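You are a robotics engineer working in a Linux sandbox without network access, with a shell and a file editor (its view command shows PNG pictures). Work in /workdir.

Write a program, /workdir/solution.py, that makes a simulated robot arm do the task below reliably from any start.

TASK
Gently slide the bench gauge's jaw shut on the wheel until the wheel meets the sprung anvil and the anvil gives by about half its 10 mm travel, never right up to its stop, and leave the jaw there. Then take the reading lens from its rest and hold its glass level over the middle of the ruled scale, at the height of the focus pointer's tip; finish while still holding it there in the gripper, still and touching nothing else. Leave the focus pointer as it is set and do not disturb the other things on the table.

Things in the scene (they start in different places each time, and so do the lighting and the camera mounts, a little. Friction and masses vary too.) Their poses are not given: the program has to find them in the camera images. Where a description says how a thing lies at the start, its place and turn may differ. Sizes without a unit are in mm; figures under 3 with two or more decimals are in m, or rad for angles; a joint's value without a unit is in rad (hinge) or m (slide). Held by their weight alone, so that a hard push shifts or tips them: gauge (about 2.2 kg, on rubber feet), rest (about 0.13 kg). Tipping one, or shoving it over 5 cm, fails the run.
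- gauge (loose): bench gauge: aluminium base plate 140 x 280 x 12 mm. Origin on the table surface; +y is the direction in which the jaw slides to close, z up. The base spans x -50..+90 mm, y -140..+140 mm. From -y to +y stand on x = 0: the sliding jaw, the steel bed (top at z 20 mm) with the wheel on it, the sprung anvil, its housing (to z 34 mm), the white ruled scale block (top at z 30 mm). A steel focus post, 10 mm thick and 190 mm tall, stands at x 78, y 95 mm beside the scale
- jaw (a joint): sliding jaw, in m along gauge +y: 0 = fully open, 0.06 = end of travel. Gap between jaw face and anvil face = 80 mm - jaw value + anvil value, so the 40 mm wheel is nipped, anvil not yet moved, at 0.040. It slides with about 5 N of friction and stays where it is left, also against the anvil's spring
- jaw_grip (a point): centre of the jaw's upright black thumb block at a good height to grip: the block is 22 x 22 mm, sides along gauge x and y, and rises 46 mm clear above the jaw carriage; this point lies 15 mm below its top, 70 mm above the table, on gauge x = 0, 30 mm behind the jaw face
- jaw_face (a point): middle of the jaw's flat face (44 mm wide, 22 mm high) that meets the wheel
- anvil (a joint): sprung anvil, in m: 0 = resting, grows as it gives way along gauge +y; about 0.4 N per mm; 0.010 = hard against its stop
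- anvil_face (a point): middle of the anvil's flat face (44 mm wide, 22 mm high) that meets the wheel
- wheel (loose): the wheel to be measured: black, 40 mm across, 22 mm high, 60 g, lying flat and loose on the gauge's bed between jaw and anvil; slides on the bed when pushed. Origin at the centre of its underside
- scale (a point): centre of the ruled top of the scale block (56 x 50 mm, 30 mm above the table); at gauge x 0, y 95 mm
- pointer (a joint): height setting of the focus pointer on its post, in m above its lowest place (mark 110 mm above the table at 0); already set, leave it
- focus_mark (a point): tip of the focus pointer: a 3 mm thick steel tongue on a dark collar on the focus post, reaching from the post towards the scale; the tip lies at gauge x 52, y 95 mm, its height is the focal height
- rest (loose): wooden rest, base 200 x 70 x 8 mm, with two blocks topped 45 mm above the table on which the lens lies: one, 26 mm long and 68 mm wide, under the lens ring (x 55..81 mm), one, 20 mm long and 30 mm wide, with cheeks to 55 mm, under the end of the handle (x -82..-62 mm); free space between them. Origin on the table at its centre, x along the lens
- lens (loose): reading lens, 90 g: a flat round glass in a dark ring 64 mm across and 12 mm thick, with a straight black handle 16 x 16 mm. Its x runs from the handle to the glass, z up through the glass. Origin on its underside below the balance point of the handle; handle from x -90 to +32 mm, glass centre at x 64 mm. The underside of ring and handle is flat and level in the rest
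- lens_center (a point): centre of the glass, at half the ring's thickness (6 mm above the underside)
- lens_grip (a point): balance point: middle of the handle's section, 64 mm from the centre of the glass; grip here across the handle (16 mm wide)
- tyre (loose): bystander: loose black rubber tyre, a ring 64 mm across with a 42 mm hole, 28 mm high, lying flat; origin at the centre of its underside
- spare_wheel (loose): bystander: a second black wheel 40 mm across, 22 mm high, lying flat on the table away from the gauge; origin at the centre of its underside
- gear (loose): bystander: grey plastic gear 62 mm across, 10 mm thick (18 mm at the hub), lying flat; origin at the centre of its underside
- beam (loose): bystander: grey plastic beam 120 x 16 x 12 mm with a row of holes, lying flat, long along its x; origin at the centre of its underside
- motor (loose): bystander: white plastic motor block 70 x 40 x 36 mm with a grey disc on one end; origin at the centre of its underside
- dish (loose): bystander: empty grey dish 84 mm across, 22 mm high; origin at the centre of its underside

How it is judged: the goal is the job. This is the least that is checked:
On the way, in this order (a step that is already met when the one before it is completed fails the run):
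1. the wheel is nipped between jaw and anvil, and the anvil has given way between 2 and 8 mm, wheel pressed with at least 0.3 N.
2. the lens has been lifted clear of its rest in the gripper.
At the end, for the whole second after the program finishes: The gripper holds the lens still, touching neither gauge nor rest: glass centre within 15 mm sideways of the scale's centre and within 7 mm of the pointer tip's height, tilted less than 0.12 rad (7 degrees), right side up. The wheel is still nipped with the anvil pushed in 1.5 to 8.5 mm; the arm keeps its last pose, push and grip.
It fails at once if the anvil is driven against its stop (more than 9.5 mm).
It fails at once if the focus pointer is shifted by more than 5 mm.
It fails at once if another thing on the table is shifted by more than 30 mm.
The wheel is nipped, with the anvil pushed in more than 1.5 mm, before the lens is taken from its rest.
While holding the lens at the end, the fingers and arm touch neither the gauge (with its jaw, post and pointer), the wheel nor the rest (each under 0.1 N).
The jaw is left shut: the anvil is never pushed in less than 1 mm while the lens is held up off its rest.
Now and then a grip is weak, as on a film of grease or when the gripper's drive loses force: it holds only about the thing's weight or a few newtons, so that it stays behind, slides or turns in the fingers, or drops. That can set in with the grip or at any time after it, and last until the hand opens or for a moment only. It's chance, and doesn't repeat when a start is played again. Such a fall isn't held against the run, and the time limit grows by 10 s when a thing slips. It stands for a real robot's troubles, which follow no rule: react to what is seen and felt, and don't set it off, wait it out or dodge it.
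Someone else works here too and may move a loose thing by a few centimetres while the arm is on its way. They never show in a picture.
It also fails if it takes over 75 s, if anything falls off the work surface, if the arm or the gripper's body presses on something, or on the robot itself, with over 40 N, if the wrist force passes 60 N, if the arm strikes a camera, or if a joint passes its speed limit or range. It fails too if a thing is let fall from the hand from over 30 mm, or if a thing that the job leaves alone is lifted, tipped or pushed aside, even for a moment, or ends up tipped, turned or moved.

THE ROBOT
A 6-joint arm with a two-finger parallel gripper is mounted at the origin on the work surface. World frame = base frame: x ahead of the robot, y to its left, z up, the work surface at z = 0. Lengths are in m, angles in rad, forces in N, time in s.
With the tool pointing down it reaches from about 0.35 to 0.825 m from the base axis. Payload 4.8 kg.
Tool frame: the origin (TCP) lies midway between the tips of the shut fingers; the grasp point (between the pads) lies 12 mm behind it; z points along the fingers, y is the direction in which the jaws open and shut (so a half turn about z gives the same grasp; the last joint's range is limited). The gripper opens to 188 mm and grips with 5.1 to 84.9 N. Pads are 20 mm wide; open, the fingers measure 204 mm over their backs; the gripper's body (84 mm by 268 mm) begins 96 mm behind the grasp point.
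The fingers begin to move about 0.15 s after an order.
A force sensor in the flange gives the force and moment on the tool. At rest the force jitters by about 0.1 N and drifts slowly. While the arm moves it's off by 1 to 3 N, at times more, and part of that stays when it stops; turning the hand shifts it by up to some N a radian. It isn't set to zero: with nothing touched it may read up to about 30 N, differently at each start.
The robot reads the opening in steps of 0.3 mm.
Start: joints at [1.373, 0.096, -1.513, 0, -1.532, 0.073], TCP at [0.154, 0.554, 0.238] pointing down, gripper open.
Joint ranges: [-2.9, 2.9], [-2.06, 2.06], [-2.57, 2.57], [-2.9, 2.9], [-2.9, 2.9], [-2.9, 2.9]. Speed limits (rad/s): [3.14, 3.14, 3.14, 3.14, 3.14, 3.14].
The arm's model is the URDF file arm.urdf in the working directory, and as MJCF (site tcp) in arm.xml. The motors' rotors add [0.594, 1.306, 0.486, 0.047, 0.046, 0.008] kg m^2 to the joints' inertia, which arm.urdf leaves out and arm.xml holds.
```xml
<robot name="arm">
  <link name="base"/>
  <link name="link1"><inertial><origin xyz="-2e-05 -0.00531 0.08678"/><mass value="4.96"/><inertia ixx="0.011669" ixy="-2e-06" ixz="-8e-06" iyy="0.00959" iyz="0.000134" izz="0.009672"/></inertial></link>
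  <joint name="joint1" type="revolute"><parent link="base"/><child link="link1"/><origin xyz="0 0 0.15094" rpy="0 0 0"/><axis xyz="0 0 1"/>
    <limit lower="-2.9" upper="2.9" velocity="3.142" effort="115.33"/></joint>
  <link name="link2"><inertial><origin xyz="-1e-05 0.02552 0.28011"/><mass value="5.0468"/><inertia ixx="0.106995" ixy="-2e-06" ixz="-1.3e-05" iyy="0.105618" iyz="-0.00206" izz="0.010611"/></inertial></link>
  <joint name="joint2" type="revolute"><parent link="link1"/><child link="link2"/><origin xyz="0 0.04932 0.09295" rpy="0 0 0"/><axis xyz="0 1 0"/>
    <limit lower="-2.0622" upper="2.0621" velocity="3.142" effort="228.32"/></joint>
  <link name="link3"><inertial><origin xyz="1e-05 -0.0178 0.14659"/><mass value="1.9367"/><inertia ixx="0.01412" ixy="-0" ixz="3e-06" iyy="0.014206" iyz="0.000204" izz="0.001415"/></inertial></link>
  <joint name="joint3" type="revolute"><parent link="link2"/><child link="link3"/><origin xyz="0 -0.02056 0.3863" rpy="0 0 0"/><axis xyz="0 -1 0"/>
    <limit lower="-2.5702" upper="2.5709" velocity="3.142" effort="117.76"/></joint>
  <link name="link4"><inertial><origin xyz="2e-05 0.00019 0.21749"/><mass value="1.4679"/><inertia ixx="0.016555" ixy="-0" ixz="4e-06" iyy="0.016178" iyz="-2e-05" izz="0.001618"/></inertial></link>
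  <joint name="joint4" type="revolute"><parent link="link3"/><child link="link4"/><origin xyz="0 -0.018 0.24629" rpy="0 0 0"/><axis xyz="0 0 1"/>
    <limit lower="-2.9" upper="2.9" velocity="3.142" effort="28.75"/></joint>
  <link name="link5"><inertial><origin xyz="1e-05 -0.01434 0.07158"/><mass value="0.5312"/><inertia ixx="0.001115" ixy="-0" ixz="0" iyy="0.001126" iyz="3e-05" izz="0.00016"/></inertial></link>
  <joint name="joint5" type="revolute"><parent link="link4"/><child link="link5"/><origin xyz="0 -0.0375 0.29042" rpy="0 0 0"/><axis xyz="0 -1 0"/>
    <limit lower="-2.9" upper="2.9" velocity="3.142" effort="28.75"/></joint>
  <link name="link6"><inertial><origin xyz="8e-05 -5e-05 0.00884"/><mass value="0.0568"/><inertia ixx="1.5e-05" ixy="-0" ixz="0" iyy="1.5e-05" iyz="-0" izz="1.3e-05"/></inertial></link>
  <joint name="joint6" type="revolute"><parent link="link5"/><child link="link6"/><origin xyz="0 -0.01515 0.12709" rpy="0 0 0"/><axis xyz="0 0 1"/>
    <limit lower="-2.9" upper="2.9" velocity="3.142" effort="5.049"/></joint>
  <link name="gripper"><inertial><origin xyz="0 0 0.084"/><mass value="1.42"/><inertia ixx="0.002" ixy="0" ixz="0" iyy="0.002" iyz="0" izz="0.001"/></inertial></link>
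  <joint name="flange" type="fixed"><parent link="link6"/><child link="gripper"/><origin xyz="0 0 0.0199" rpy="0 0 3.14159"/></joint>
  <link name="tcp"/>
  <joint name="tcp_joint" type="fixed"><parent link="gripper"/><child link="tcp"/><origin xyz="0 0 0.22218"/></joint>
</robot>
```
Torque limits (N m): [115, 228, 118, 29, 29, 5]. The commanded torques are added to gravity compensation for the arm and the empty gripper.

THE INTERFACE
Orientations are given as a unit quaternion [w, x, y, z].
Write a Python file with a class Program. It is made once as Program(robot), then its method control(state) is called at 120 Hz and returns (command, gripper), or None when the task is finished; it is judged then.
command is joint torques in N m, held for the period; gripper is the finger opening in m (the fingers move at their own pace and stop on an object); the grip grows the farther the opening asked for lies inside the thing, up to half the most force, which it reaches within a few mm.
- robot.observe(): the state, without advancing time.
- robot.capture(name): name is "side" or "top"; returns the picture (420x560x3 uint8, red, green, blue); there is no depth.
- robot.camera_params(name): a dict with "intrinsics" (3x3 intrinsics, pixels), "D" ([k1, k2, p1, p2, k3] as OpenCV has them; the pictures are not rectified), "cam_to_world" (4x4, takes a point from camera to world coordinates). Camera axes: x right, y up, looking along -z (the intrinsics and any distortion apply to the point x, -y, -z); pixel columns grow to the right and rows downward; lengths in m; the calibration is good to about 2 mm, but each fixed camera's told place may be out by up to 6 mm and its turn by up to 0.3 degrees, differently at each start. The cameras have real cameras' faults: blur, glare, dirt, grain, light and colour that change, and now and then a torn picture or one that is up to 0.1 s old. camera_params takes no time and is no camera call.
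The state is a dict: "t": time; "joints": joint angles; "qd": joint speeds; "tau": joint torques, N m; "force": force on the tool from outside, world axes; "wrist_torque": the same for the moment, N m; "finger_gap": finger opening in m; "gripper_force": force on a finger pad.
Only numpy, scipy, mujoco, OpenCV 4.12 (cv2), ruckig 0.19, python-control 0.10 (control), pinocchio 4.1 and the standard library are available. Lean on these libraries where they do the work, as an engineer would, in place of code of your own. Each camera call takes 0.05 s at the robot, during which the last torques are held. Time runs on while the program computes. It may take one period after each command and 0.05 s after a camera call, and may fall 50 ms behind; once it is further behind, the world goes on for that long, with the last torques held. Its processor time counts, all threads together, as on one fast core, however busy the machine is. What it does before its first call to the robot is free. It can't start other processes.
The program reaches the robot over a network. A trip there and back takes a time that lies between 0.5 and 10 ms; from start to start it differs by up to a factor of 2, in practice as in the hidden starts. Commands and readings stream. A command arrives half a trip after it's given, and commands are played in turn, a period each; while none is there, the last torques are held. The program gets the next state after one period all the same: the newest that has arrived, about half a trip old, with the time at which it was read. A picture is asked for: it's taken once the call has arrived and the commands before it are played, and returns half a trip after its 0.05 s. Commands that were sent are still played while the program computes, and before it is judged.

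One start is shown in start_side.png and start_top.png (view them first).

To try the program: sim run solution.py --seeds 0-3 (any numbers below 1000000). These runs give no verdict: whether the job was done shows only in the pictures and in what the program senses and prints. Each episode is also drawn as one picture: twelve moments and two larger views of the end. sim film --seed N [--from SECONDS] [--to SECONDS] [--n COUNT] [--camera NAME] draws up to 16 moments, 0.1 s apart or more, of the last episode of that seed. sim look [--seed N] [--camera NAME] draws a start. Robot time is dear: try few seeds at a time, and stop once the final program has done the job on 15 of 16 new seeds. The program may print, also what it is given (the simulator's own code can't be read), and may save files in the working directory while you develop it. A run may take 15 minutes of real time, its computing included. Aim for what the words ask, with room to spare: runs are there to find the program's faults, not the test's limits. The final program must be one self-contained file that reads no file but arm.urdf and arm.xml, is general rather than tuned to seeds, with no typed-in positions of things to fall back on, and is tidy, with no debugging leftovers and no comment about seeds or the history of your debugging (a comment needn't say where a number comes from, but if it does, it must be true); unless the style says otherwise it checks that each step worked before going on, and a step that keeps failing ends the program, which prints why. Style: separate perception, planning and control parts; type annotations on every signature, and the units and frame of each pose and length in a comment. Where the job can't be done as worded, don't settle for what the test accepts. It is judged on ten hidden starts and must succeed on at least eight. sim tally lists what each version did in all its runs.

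```bash
cd /workdir; ls -la; cat arm.xml; sim --help; nproc
```

View /workdir/start_side.png

View /workdir/start_top.png

```text
total 576
drwxr-xr-x  3 agent agent   4096 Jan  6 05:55 .
drwxr-xr-x 23 root  root    4096 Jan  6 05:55 ..
-rw-r--r--  1 agent agent   3037 Jan  1  1970 arm.urdf
-rw-r--r--  1 agent agent   2080 Jan  1  1970 arm.xml
drwxr-xr-x  2 agent agent   4096 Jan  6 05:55 pics
-rw-r--r--  1 agent agent 259336 Jan  1  1970 start_side.png
-rw-r--r--  1 agent agent 305570 Jan  1  1970 start_top.png
<mujoco model="arm">
  <compiler angle="radian" eulerseq="XYZ"/>
  <worldbody>
    <body name="link1" pos="0 0 0.15094" euler="0 0 0">
      <joint name="joint1" axis="0 0 1" range="-2.9 2.9" armature="0.594"/>
      <inertial pos="-2e-05 -0.00531 0.08678" mass="4.96" fullinertia="0.011669 0.00959 0.009672 -2e-06 -8e-06 0.000134"/>
      <body name="link2" pos="0 0.04932 0.09295" euler="0 0 0">
        <joint name="joint2" axis="0 1 0" range="-2.0622 2.0621" armature="1.31"/>
        <inertial pos="-1e-05 0.02552 0.28011" mass="5.0468" fullinertia="0.106995 0.105618 0.010611 -2e-06 -1.3e-05 -0.00206"/>
        <body name="link3" pos="0 -0.02056 0.3863" euler="0 0 0">
          <joint name="joint3" axis="0 -1 0" range="-2.5702 2.5709" armature="0.486"/>
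          <inertial pos="1e-05 -0.0178 0.14659" mass="1.9367" fullinertia="0.01412 0.014206 0.001415 -0 3e-06 0.000204"/>
          <body name="link4" pos="0 -0.018 0.24629" euler="0 0 0">
            <joint name="joint4" axis="0 0 1" range="-2.9 2.9" armature="0.0469"/>
            <inertial pos="2e-05 0.00019 0.21749" mass="1.4679" fullinertia="0.016555 0.016178 0.001618 -0 4e-06 -2e-05"/>
            <body name="link5" pos="0 -0.0375 0.29042" euler="0 0 0">
              <joint name="joint5" axis="0 -1 0" range="-2.9 2.9" armature="0.0458"/>
              <inertial pos="1e-05 -0.01434 0.07158" mass="0.5312" fullinertia="0.001115 0.001126 0.00016 -0 0 3e-05"/>
              <body name="link6" pos="0 -0.01515 0.12709" euler="0 0 0">
                <joint name="joint6" axis="0 0 1" range="-2.9 2.9" armature="0.00761"/>
                <inertial pos="8e-05 -5e-05 0.00884" mass="0.0568" fullinertia="1.5e-05 1.5e-05 1.3e-05 -0 0 -0"/>
                <body name="gripper" pos="0 0 0.0199" euler="0 0 3.14159">
                  <inertial pos="0 0 0.084" mass="1.42" diaginertia="0.002 0.002 0.001"/>
                  <site name="tcp" pos="0 0 0.22218"/>
                </body>
              </body>
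            </body>
          </body>
        </body>
      </body>
    </body>
  </worldbody>
</mujoco>usage: sim [-h] {run,look,film,tally} ...

positional arguments:
  {run,look,film,tally}

options:
  -h, --help            show this help message and exit
4
```

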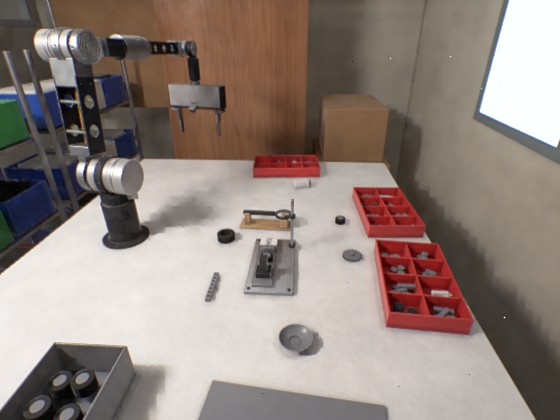

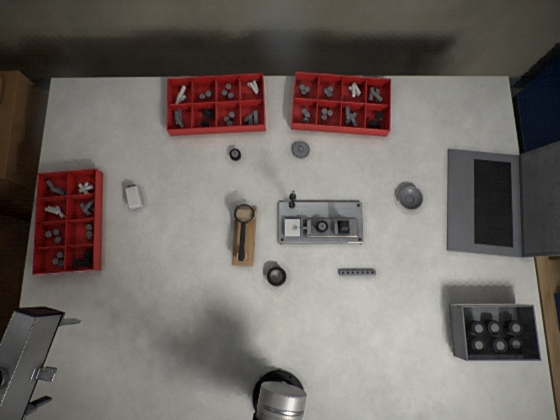

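```bash
cd /workdir; for c in run look film tally; do sim $c --help; done; ls pics; python -c "
import cv2
for n,b in (('side',(190,170,370,320)),('top',(210,160,390,310))):
    im=cv2.imread(f'start_{n}.png')[b[1]:b[3],b[0]:b[2]]
    cv2.imwrite(f'/tmp/z_{n}.png',cv2.resize(im,None,fx=6,fy=6,interpolation=cv2.INTER_CUBIC))
"; python -V; pip list 2>/dev/null
```

View /tmp/z_side.png

View /tmp/z_top.png

```text
usage: sim run [-h] [--seeds SEEDS] [--film] program

positional arguments:
  program

options:
  -h, --help     show this help message and exit
  --seeds SEEDS
  --film
usage: sim look [-h] [--seed SEED] [--camera CAMERA]

options:
  -h, --help       show this help message and exit
  --seed SEED
  --camera CAMERA
usage: sim film [-h] [--seed SEED] [--from START] [--to STOP] [--n N]
                [--camera CAMERA]

options:
  -h, --help       show this help message and exit
  --seed SEED
  --from START
  --to STOP
  --n N
  --camera CAMERA
usage: sim tally [-h] [program]

positional arguments:
  program

options:
  -h, --help  show this help message and exit
Python 3.13.15
```

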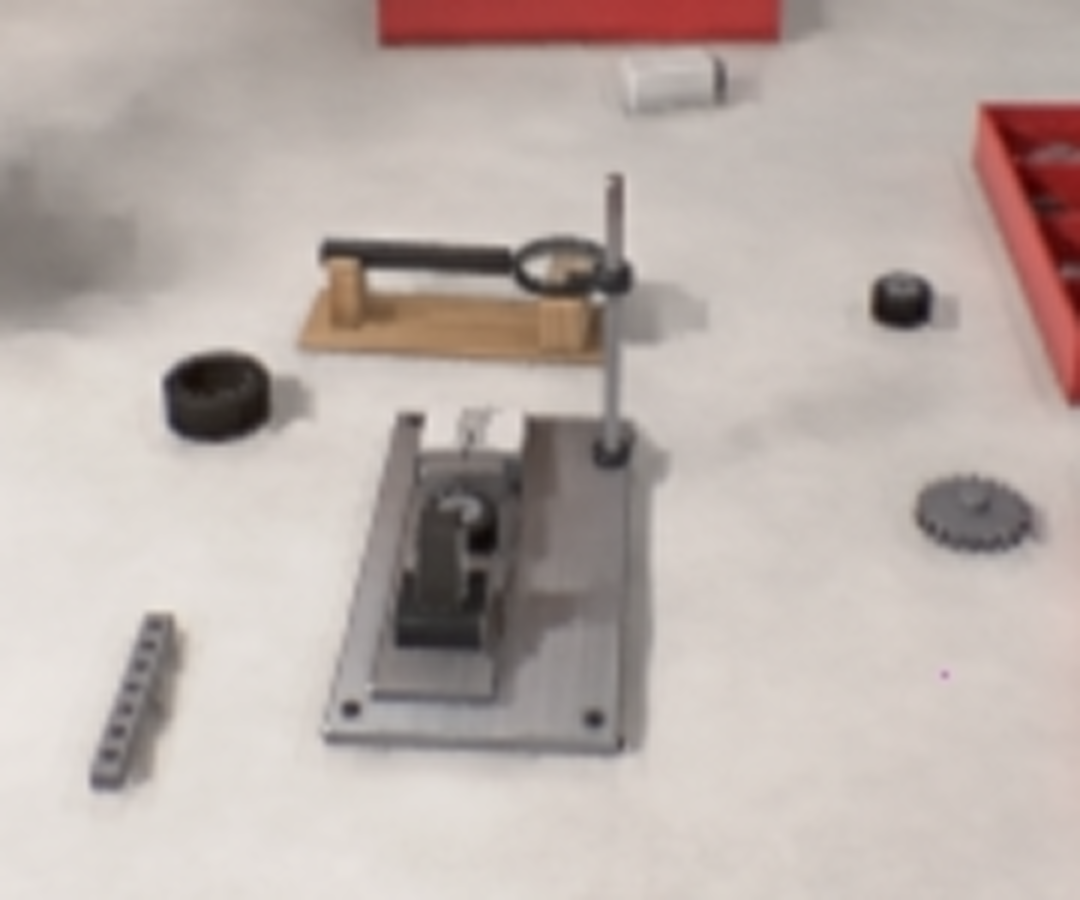

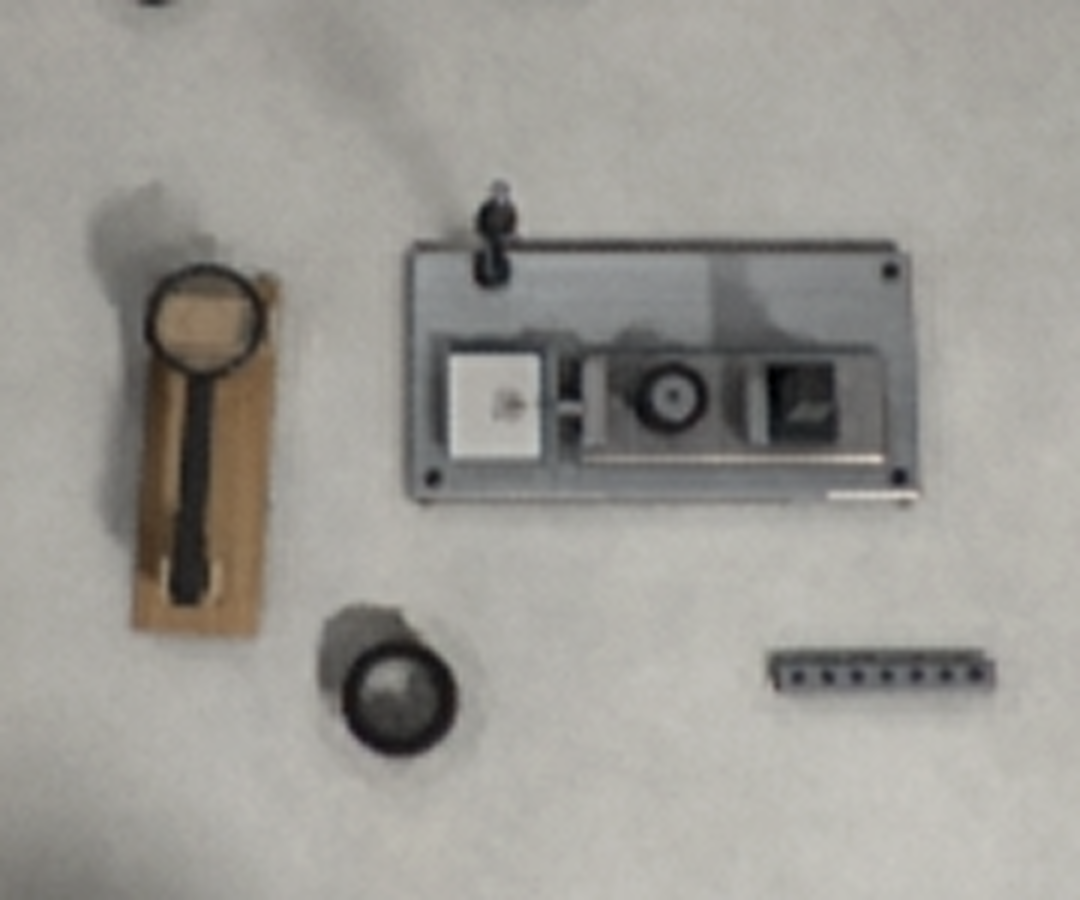

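```bash
cd /workdir; mkdir -p data dev; cat > dev/cap.py <<'E'
import numpy as np, pickle, time, os
class Program:
    def __init__(s, robot):
        s.r=robot; d={}
        d['st']=robot.observe()
        for n in ('side','top'):
            d[n]=[robot.capture(n) for _ in range(5)]
            d[n+'_p']=robot.camera_params(n)
        d['st2']=robot.observe()
        k=len(os.listdir('/workdir/data'))
        pickle.dump(d,open(f'/workdir/data/c{time.time_ns()}.pkl','wb'))
        print(d['st'],d['st2'],d['side_p'],d['top_p'])
    def control(s,st): return None
E
time sim run dev/cap.py --seeds 0-1; sim look --seed 2; ls pics data
```

```text
seed 0: ran (1.81 s)
  peaks (forces smoothed over 0.04 s; joint_speed as a share of its limit): {'wrist_N': 4.52, 'joint_speed': 0.02}
  printed:
    {'t': 0.0, 'joints': array([ 1.37248225,  0.10056657, -1.51904279,  0.00439373, -1.52864382,
            0.07315544]), 'qd': array([ 3.30719363e-04, -1.92372448e-04, -6.64384806e-04, -2.77312399e-04,
           -5.52789305e-04, -2.10451814e-05]), 'tau': array([ 2.63787669e-02, -2.23838378e+01,  1.96783238e+01, -1.25392595e+00,
           -4.12973635e-02,  1.30107221e-02]), 'force': array([ 2.39251216,  4.13420134, -6.89517489]), 'wrist_torque': array([ 0.10742802, -0.1405966 , -0.04583237]), 'gripper_force': 0.0, 'finger_gap': 0.188244} {'t': 0.5083, 'joints': array([ 1.37251639,  0.10092054, -1.51958426,  0.00453335, -1.528073  ,
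            0.07326532]), 'qd': array([-0.0001246 , -0.00073971, -0.00084094, -0.00020845,  0.00042664,
            0.00020712]), 'tau': array([-3.58604178e-02, -2.34718029e+01,  2.00114810e+01, -1.04228014e+00,
           -2.46772878e-02,  1.24213921e-02]), 'force': array([ 1.97812398,  4.26249268, -9.2995296 ]), 'wrist_torque': array([ 0.10668843, -0.12023611, -0.04979594]), 'gripper_force': 0.0, 'finger_gap': 0.188244} {'intrinsics': array([[343.7175 ,   0.     , 281.565  ],
           [  0.     , 343.1925 , 212.78125],
           [  0.     ,   0.     ,   1.     ]]), 'D': array([-0.05363,  0.0599 ,  0.00045,  0.00134, -0.0205 ]), 'cam_to_world': array([[ 0.99679229, -0.04517789,  0.06606126,  0.64512891],
           [ 0.07954505,  0.46833855, -0.87996113, -1.01351576],
           [ 0.00881575,  0.88239332,  0.47042993,  0.65207471],
           [ 0.        ,  0.        ,  0.        ,  1.        ]])} {'intrinsics': array([[378.23625,   0.     , 281.32   ],
           [  0.     , 377.85125, 210.3925 ],
           [  0.     ,   0.     ,   1.     ]]), 'D': array([-5.334e-02,  6.130e-02,  9.000e-05,  2.300e-04, -2.032e-02]), 'cam_to_world': array([[-0.02506417,  0.97660081, -0.2135946 ,  0.32388515],
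           [-0.99968327, -0.02497051,  0.00313682, -0.01000654],
           [-0.00227014,  0.21360557,  0.97691735,  1.23163952],
           [ 0.        ,  0.        ,  0.        ,  1.        ]])}
seed 1: ran (1.81 s)
  peaks (forces smoothed over 0.04 s; joint_speed as a share of its limit): {'wrist_N': 4.52, 'joint_speed': 0.02}
  printed:
    {'t': 0.0, 'joints': array([ 1.3725189 ,  0.10060016, -1.5190939 ,  0.00435725, -1.52863347,
            0.07325238]), 'qd': array([-1.23148727e-04,  1.27572901e-04, -5.67582567e-04, -3.14693715e-05,
            7.10183916e-04,  5.51632118e-04]), 'tau': array([ 3.34023315e-02, -2.24263093e+01,  1.96943540e+01, -1.24911601e+00,
           -5.50684120e-03,  3.02165346e-02]), 'force': array([ 0.48740225, -4.27222805, -1.78694408]), 'wrist_torque': array([-0.03635873,  0.02077544, -0.0405249 ]), 'gripper_force': 0.0, 'finger_gap': 0.188244} {'t': 0.5083, 'joints': array([ 1.37254962,  0.10092378, -1.51952972,  0.00449924, -1.52801914,
            0.07317702]), 'qd': array([ 3.01905911e-04,  1.75310655e-04,  8.85528583e-05,  1.02614569e-04,
            2.70050513e-04, -6.99608834e-04]), 'tau': array([-2.42437083e-02, -2.34562126e+01,  2.00343336e+01, -1.00328303e+00,
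           -3.68145858e-02, -8.98603228e-03]), 'force': array([ 0.46700571, -3.29877543, -3.23024304]), 'wrist_torque': array([-0.03904776,  0.02260494, -0.03038207]), 'gripper_force': 0.0, 'finger_gap': 0.188244} {'intrinsics': array([[343.7175 ,   0.     , 281.565  ],
           [  0.     , 343.1925 , 212.78125],
           [  0.     ,   0.     ,   1.     ]]), 'D': array([-0.05363,  0.0599 ,  0.00045,  0.00134, -0.0205 ]), 'cam_to_world': array([[ 0.99772326, -0.00885552,  0.06685709,  0.64469561],
           [ 0.06279492,  0.4835669 , -0.87305203, -0.99918685],
           [-0.02459855,  0.87526261,  0.48302202,  0.66649305],
           [ 0.        ,  0.        ,  0.        ,  1.        ]])} {'intrinsics': array([[378.23625,   0.     , 281.32   ],
           [  0.     , 377.85125, 210.3925 ],
           [  0.     ,   0.     ,   1.     ]]), 'D': array([-5.334e-02,  6.130e-02,  9.000e-05,  2.300e-04, -2.032e-02]), 'cam_to_world': array([[-3.95516914e-02,  9.74404060e-01, -2.21297067e-01,
             3.06379126e-01],
           [-9.99170229e-01, -4.07224989e-02, -7.28864986e-04,
             5.66011436e-04],
           [-9.72197858e-03,  2.21084613e-01,  9.75206171e-01,
             1.25269891e+00],
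           [ 0.00000000e+00,  0.00000000e+00,  0.00000000e+00,
             1.00000000e+00]])}
2 run
picture: /workdir/pics/look_1.png
data:
c1799214979049747886.pkl
c1799214979170954147.pkl

pics:
look_1.png

real	0m5.163s
user	0m0.025s
sys	0m0.009s
```

```bash
cd /workdir; sed -i '/print/d' dev/cap.py; sim run dev/cap.py --seeds 2-15 | grep -c ran; python -c "
import cv2,pickle,glob,numpy as np
D=[pickle.load(open(f,'rb')) for f in sorted(glob.glob('data/c*.pkl'))]
for n,b in (('side',(140,130,440,370)),('top',(130,100,450,340))):
    T=[cv2.resize(d[n][0][b[1]:b[3],b[0]:b[2],::-1],None,fx=1.5,fy=1.5,interpolation=cv2.INTER_CUBIC) for d in D]
    cv2.imwrite(f'/tmp/m_{n}.png',np.vstack([np.hstack(T[i:i+4]) for i in range(0,16,4)]))
"; sim look --camera foo
```

View /workdir/pics/look_1.png

View /tmp/m_side.png

View /tmp/m_top.png

```text
14
refused: cameras: side, top
```

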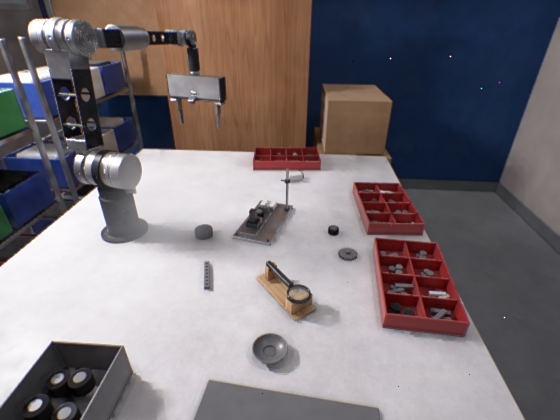

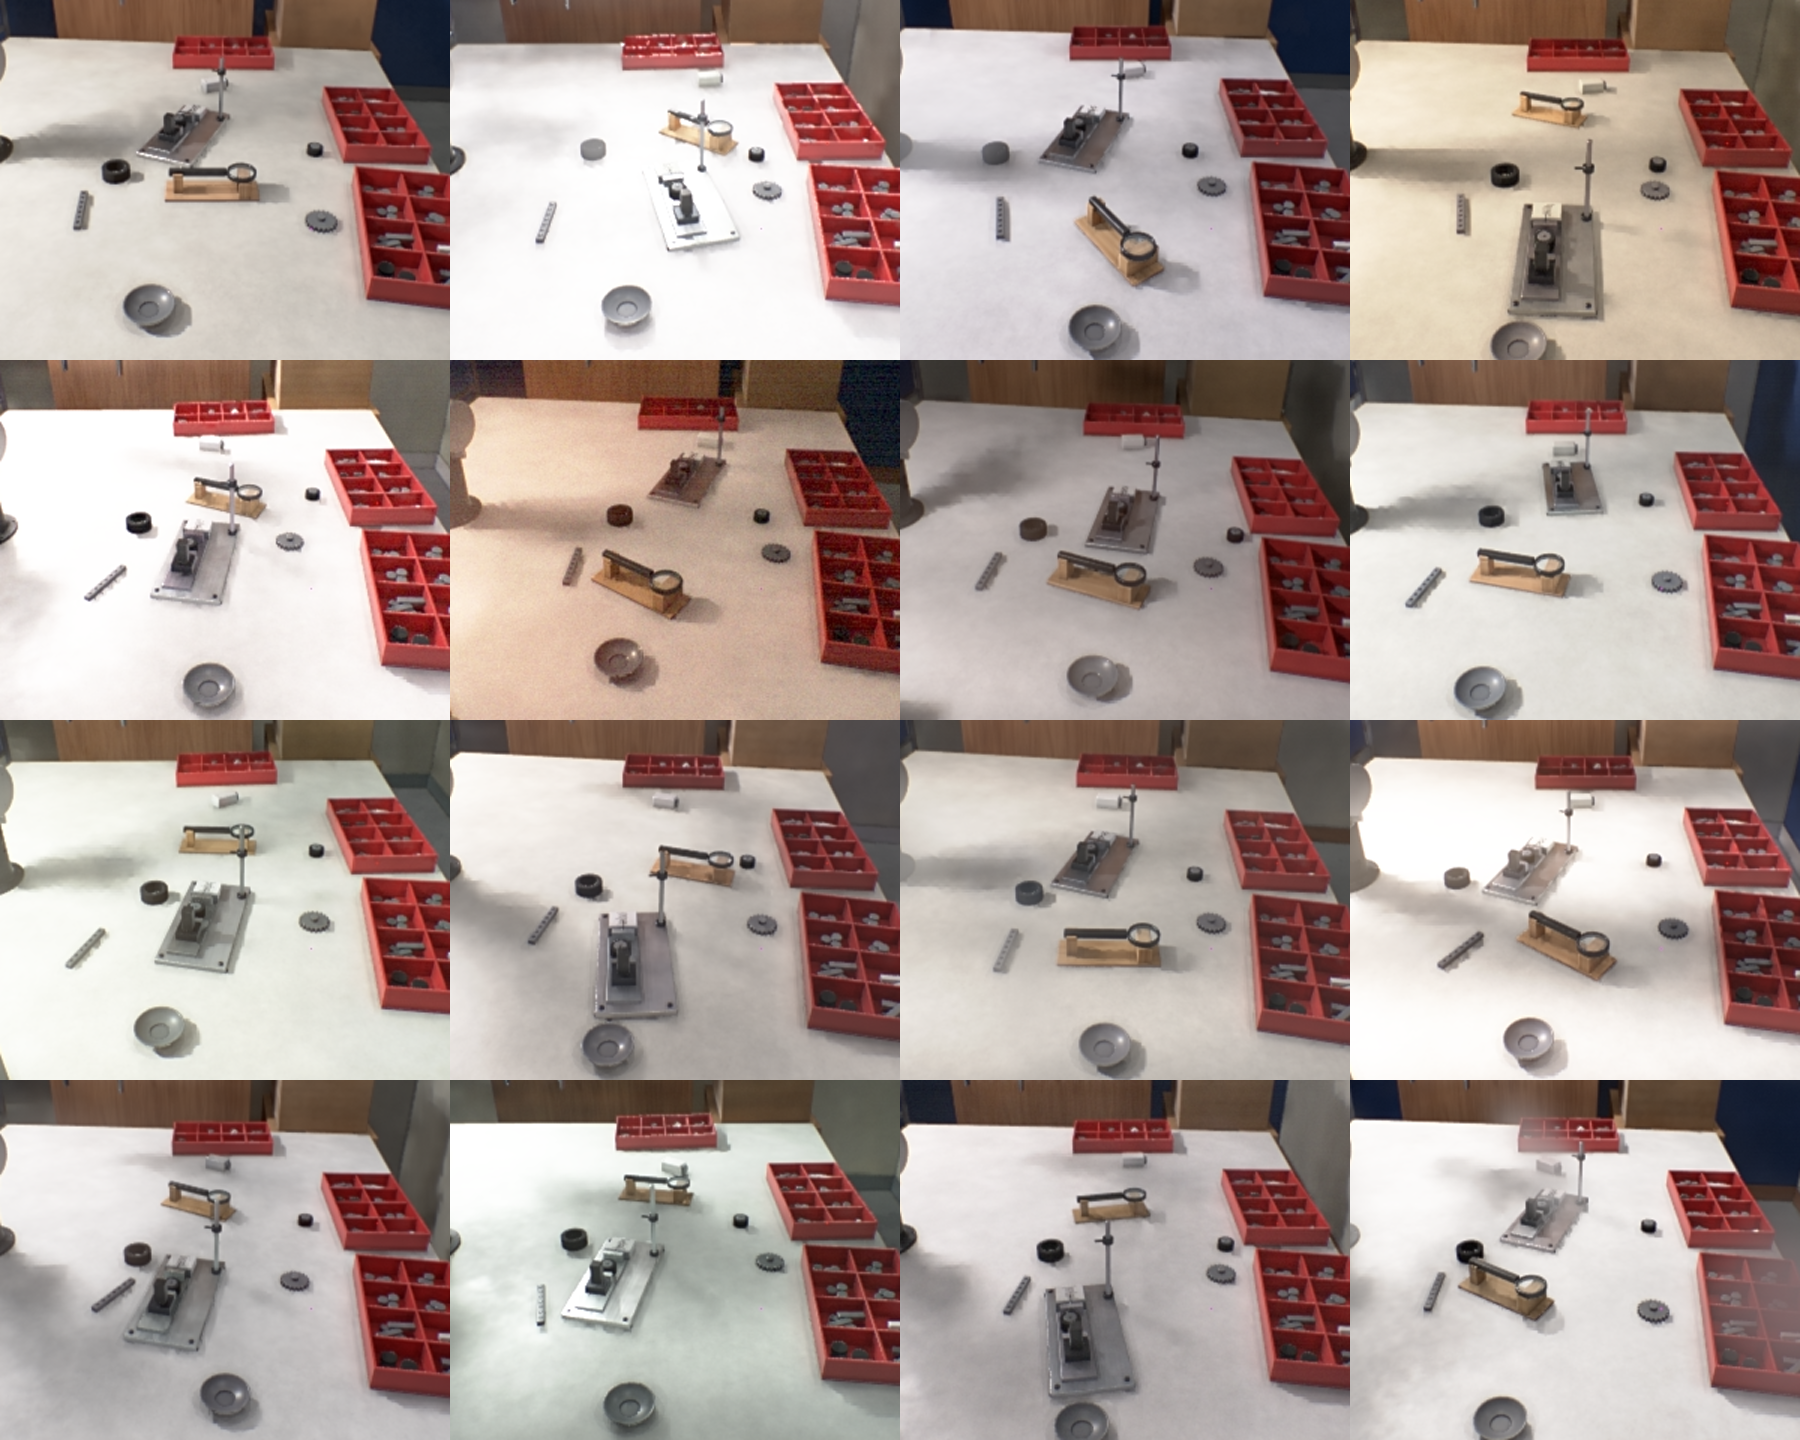

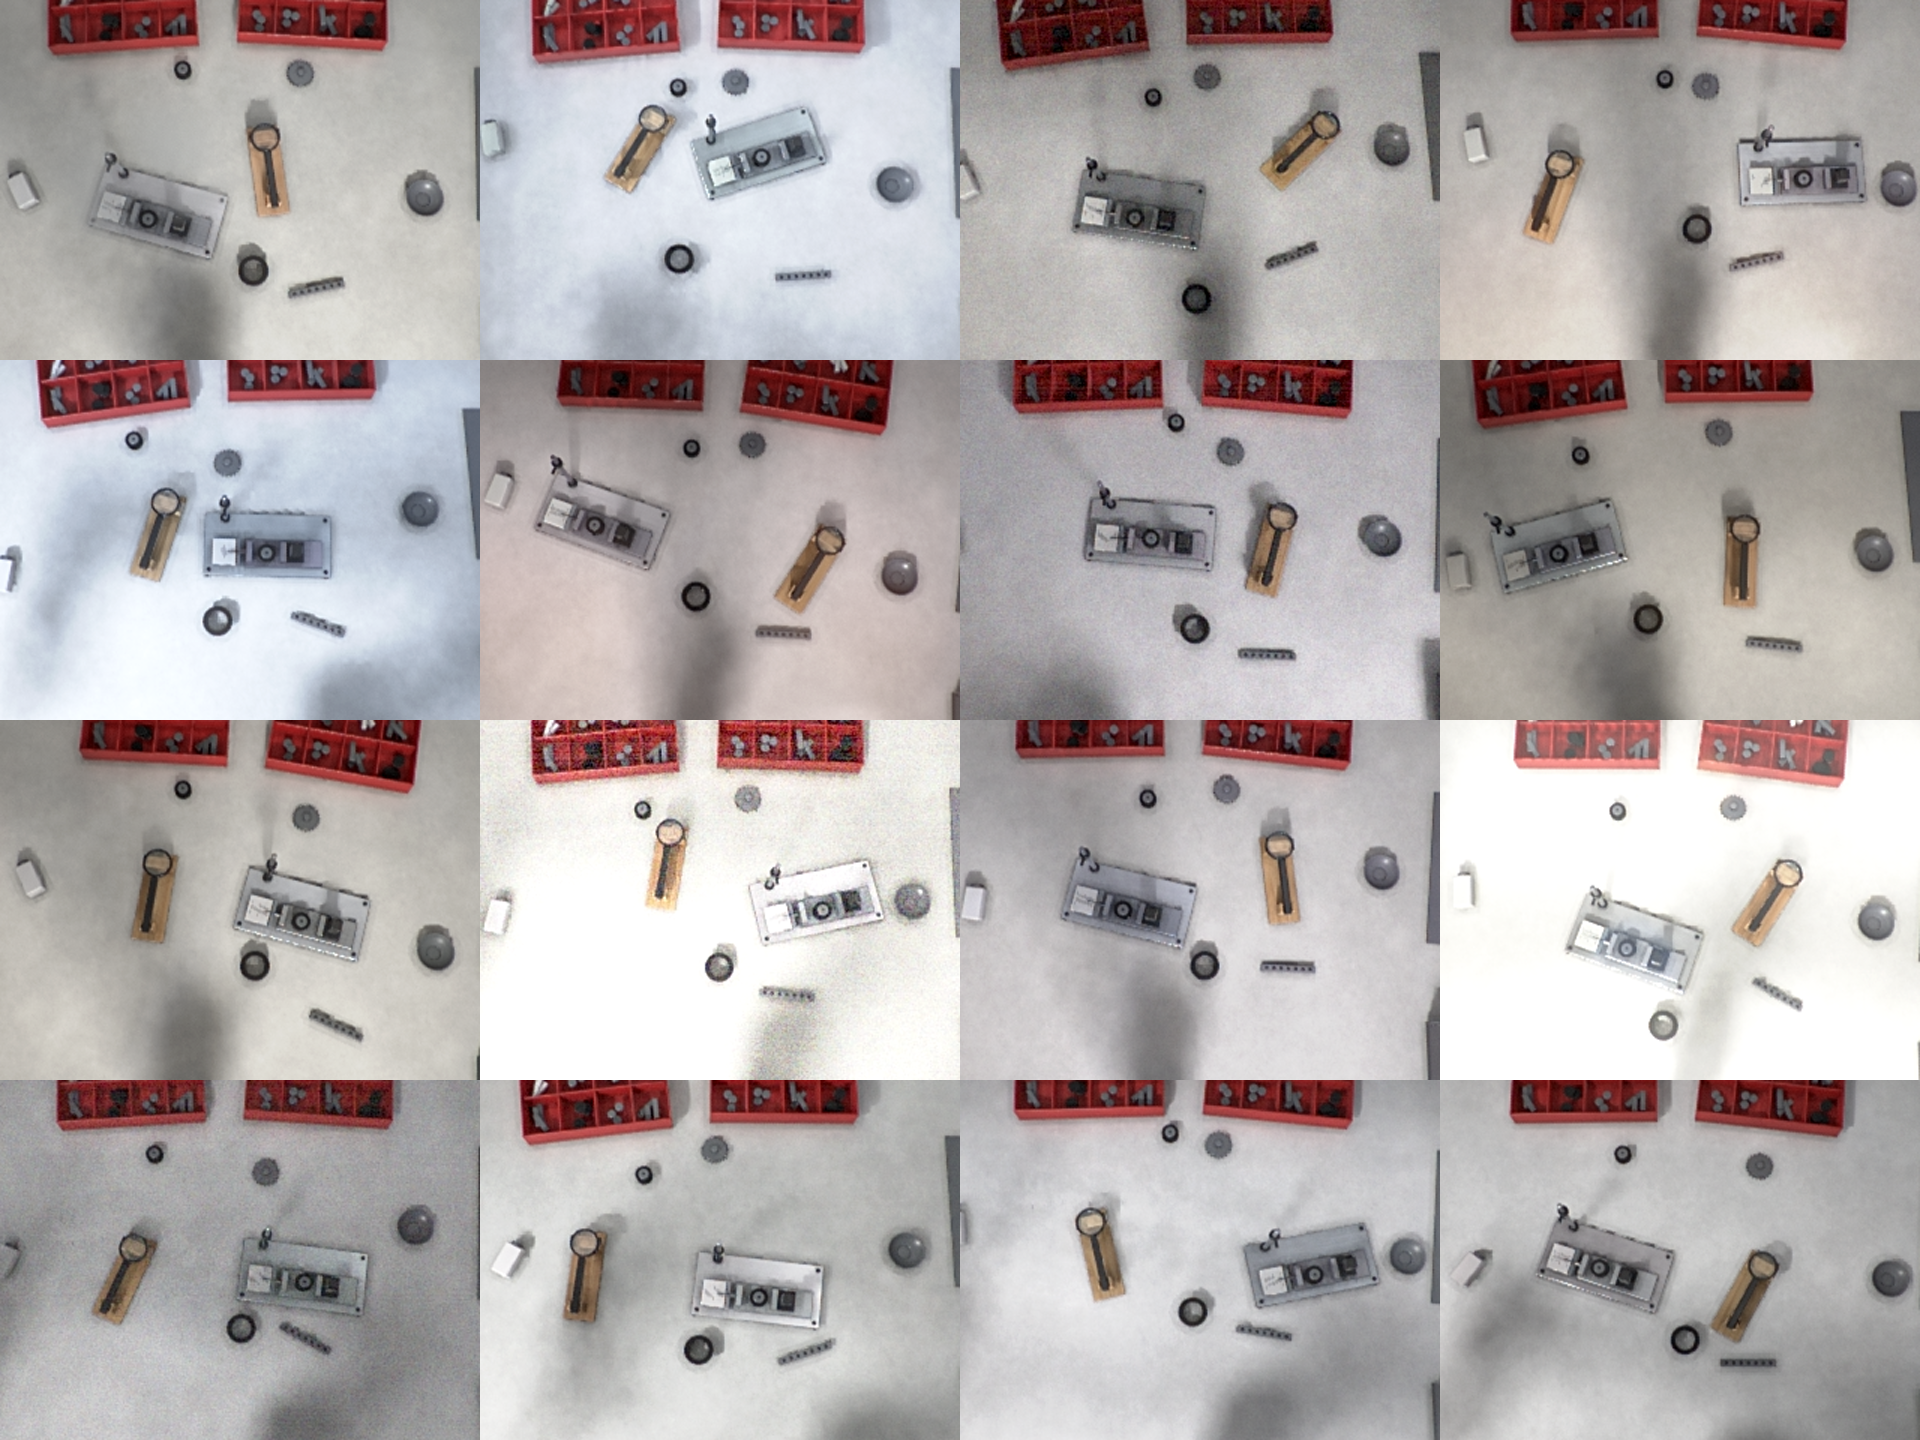

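```bash
cd /workdir; ls pics; cat > dev/common.py <<'E'
import cv2,pickle,glob,numpy as np
def load(): return [pickle.load(open(f,'rb')) for f in sorted(glob.glob('/workdir/data/c*.pkl'))]
def proj(p,P):
    T=p['cam_to_world'];c=(P-T[:3,3])@T[:3,:3]*[1,-1,-1]
    x=c[...,0]/c[...,2];y=c[...,1]/c[...,2];k1,k2,p1,p2,k3=p['D'];r=x*x+y*y;g=1+r*(k1+r*(k2+r*k3))
    K=p['intrinsics']
    return np.stack([K[0,0]*(x*g+2*p1*x*y+p2*(r+2*x*x))+K[0,2],K[1,1]*(y*g+p1*(r+2*y*y)+2*p2*x*y)+K[1,2]],-1)
def rect(im,p,pose,z,xs,ys):
    X,Y=np.meshgrid(xs,ys);c,s=np.cos(pose[2]),np.sin(pose[2])
    uv=proj(p,np.stack([pose[0]+c*X-s*Y,pose[1]+s*X+c*Y,0*X+z],-1)).astype(np.float32)
    return cv2.remap(im,uv[...,0],uv[...,1],cv2.INTER_CUBIC)
E
cat > dev/avg.py <<'E'
from common import *
D=load()
def g(d,n): return np.log(np.mean(d[n],0).mean(2).astype(np.float32)+10)
def bp(a,s): return a-cv2.GaussianBlur(a,(0,0),s)
r=.003
# template: blobs
xs=np.arange(-.07,.11,r);ys=np.arange(-.16,.16,r);X,Y=np.meshgrid(xs,ys)
T=np.zeros_like(X)
def box(a,b,c,d,v): T[(X>a)&(X<b)&(Y>c)&(Y<d)]=v
box(-.05,.09,-.14,.14,-.3);box(-.028,.028,-.12,.07,-.6);box(-.028,.028,.07,.12,.1);box(-.022,.022,-.085,-.045,-1.3);T[np.hypot(X,Y)<.02]=-1.3;T[np.hypot(X,Y)<.01]=-.6;T[np.hypot(X-.078,Y-.095)<.012]=-1.2
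T=bp(cv2.GaussianBlur(T.astype(np.float32),(0,0),1),6)
P=[]
for d in D:
    I=g(d,'top');best=(-1,)
    u=np.arange(-.4,.4,r);v=np.arange(-.6,.6,r)
    for a in np.radians(np.arange(-30,31,1.)):
        R=bp(rect(I,d['top_p'],(.58,0,a),.02,u,v),6)
        _,m,_,l=cv2.minMaxLoc(cv2.matchTemplate(R,T,cv2.TM_CCOEFF_NORMED))
        x=u[l[0]]-xs[0];y=v[l[1]]-ys[0]
        if m>best[0]: best=(m,.58+np.cos(a)*x-np.sin(a)*y,np.sin(a)*x+np.cos(a)*y,a)
    print(np.round(best,3));P.append(best[1:])
np.save('/tmp/P.npy',P)
xs=np.arange(-.07,.13,.0007);ys=np.arange(.16,-.16,-.0007)
out=[rect(np.mean(d['top'],0).astype(np.uint8),d['top_p'],p,.02,xs,ys)[...,::-1] for d,p in zip(D,P)]
cv2.imwrite('/tmp/a.png',np.vstack([np.hstack(out[:6]),np.hstack(out[6:12]),np.hstack(out[12:]+[np.mean(out,0).astype(np.uint8)]*2)]))
out=[]
for d,p in zip(D,P):
    c=proj(d['side_p'],np.array([p[0]+.03,p[1],.07]));s=np.linalg.norm(d['side_p']['cam_to_world'][:3,3]-[p[0],p[1],0])*4.2
    M=np.array([[s,0,225-s*c[0]],[0,s,225-s*c[1]]])
    out.append(cv2.warpAffine(np.mean(d['side'],0).astype(np.uint8),M,(450,450),flags=cv2.INTER_CUBIC)[...,::-1])
cv2.imwrite('/tmp/b.png',np.vstack([np.hstack(out[i:i+4]) for i in range(0,16,4)]))
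E
cd dev; python avg.py
```

View /tmp/a.png

View /tmp/b.png

```text
look_1.png
[ 0.374  0.476  0.154 -0.349]
[ 0.538  0.601 -0.121  0.297]
[ 0.529  0.493  0.109 -0.244]
[ 0.364  0.548 -0.288  0.087]
[ 0.606  0.513 -0.092 -0.105]
[ 0.519  0.568  0.251 -0.244]
[ 0.476  0.561  0.065 -0.035]
[0.534 0.552 0.219 0.209]
[ 0.551  0.528 -0.155 -0.14 ]
[ 0.443  0.535 -0.259  0.227]
[ 0.459  0.509  0.122 -0.192]
[ 0.436  0.438  0.082 -0.279]
[ 0.522  0.499 -0.164 -0.122]
[ 0.54   0.464 -0.111 -0.192]
[ 0.498  0.511 -0.289  0.227]
[ 0.485  0.514  0.159 -0.262]
```

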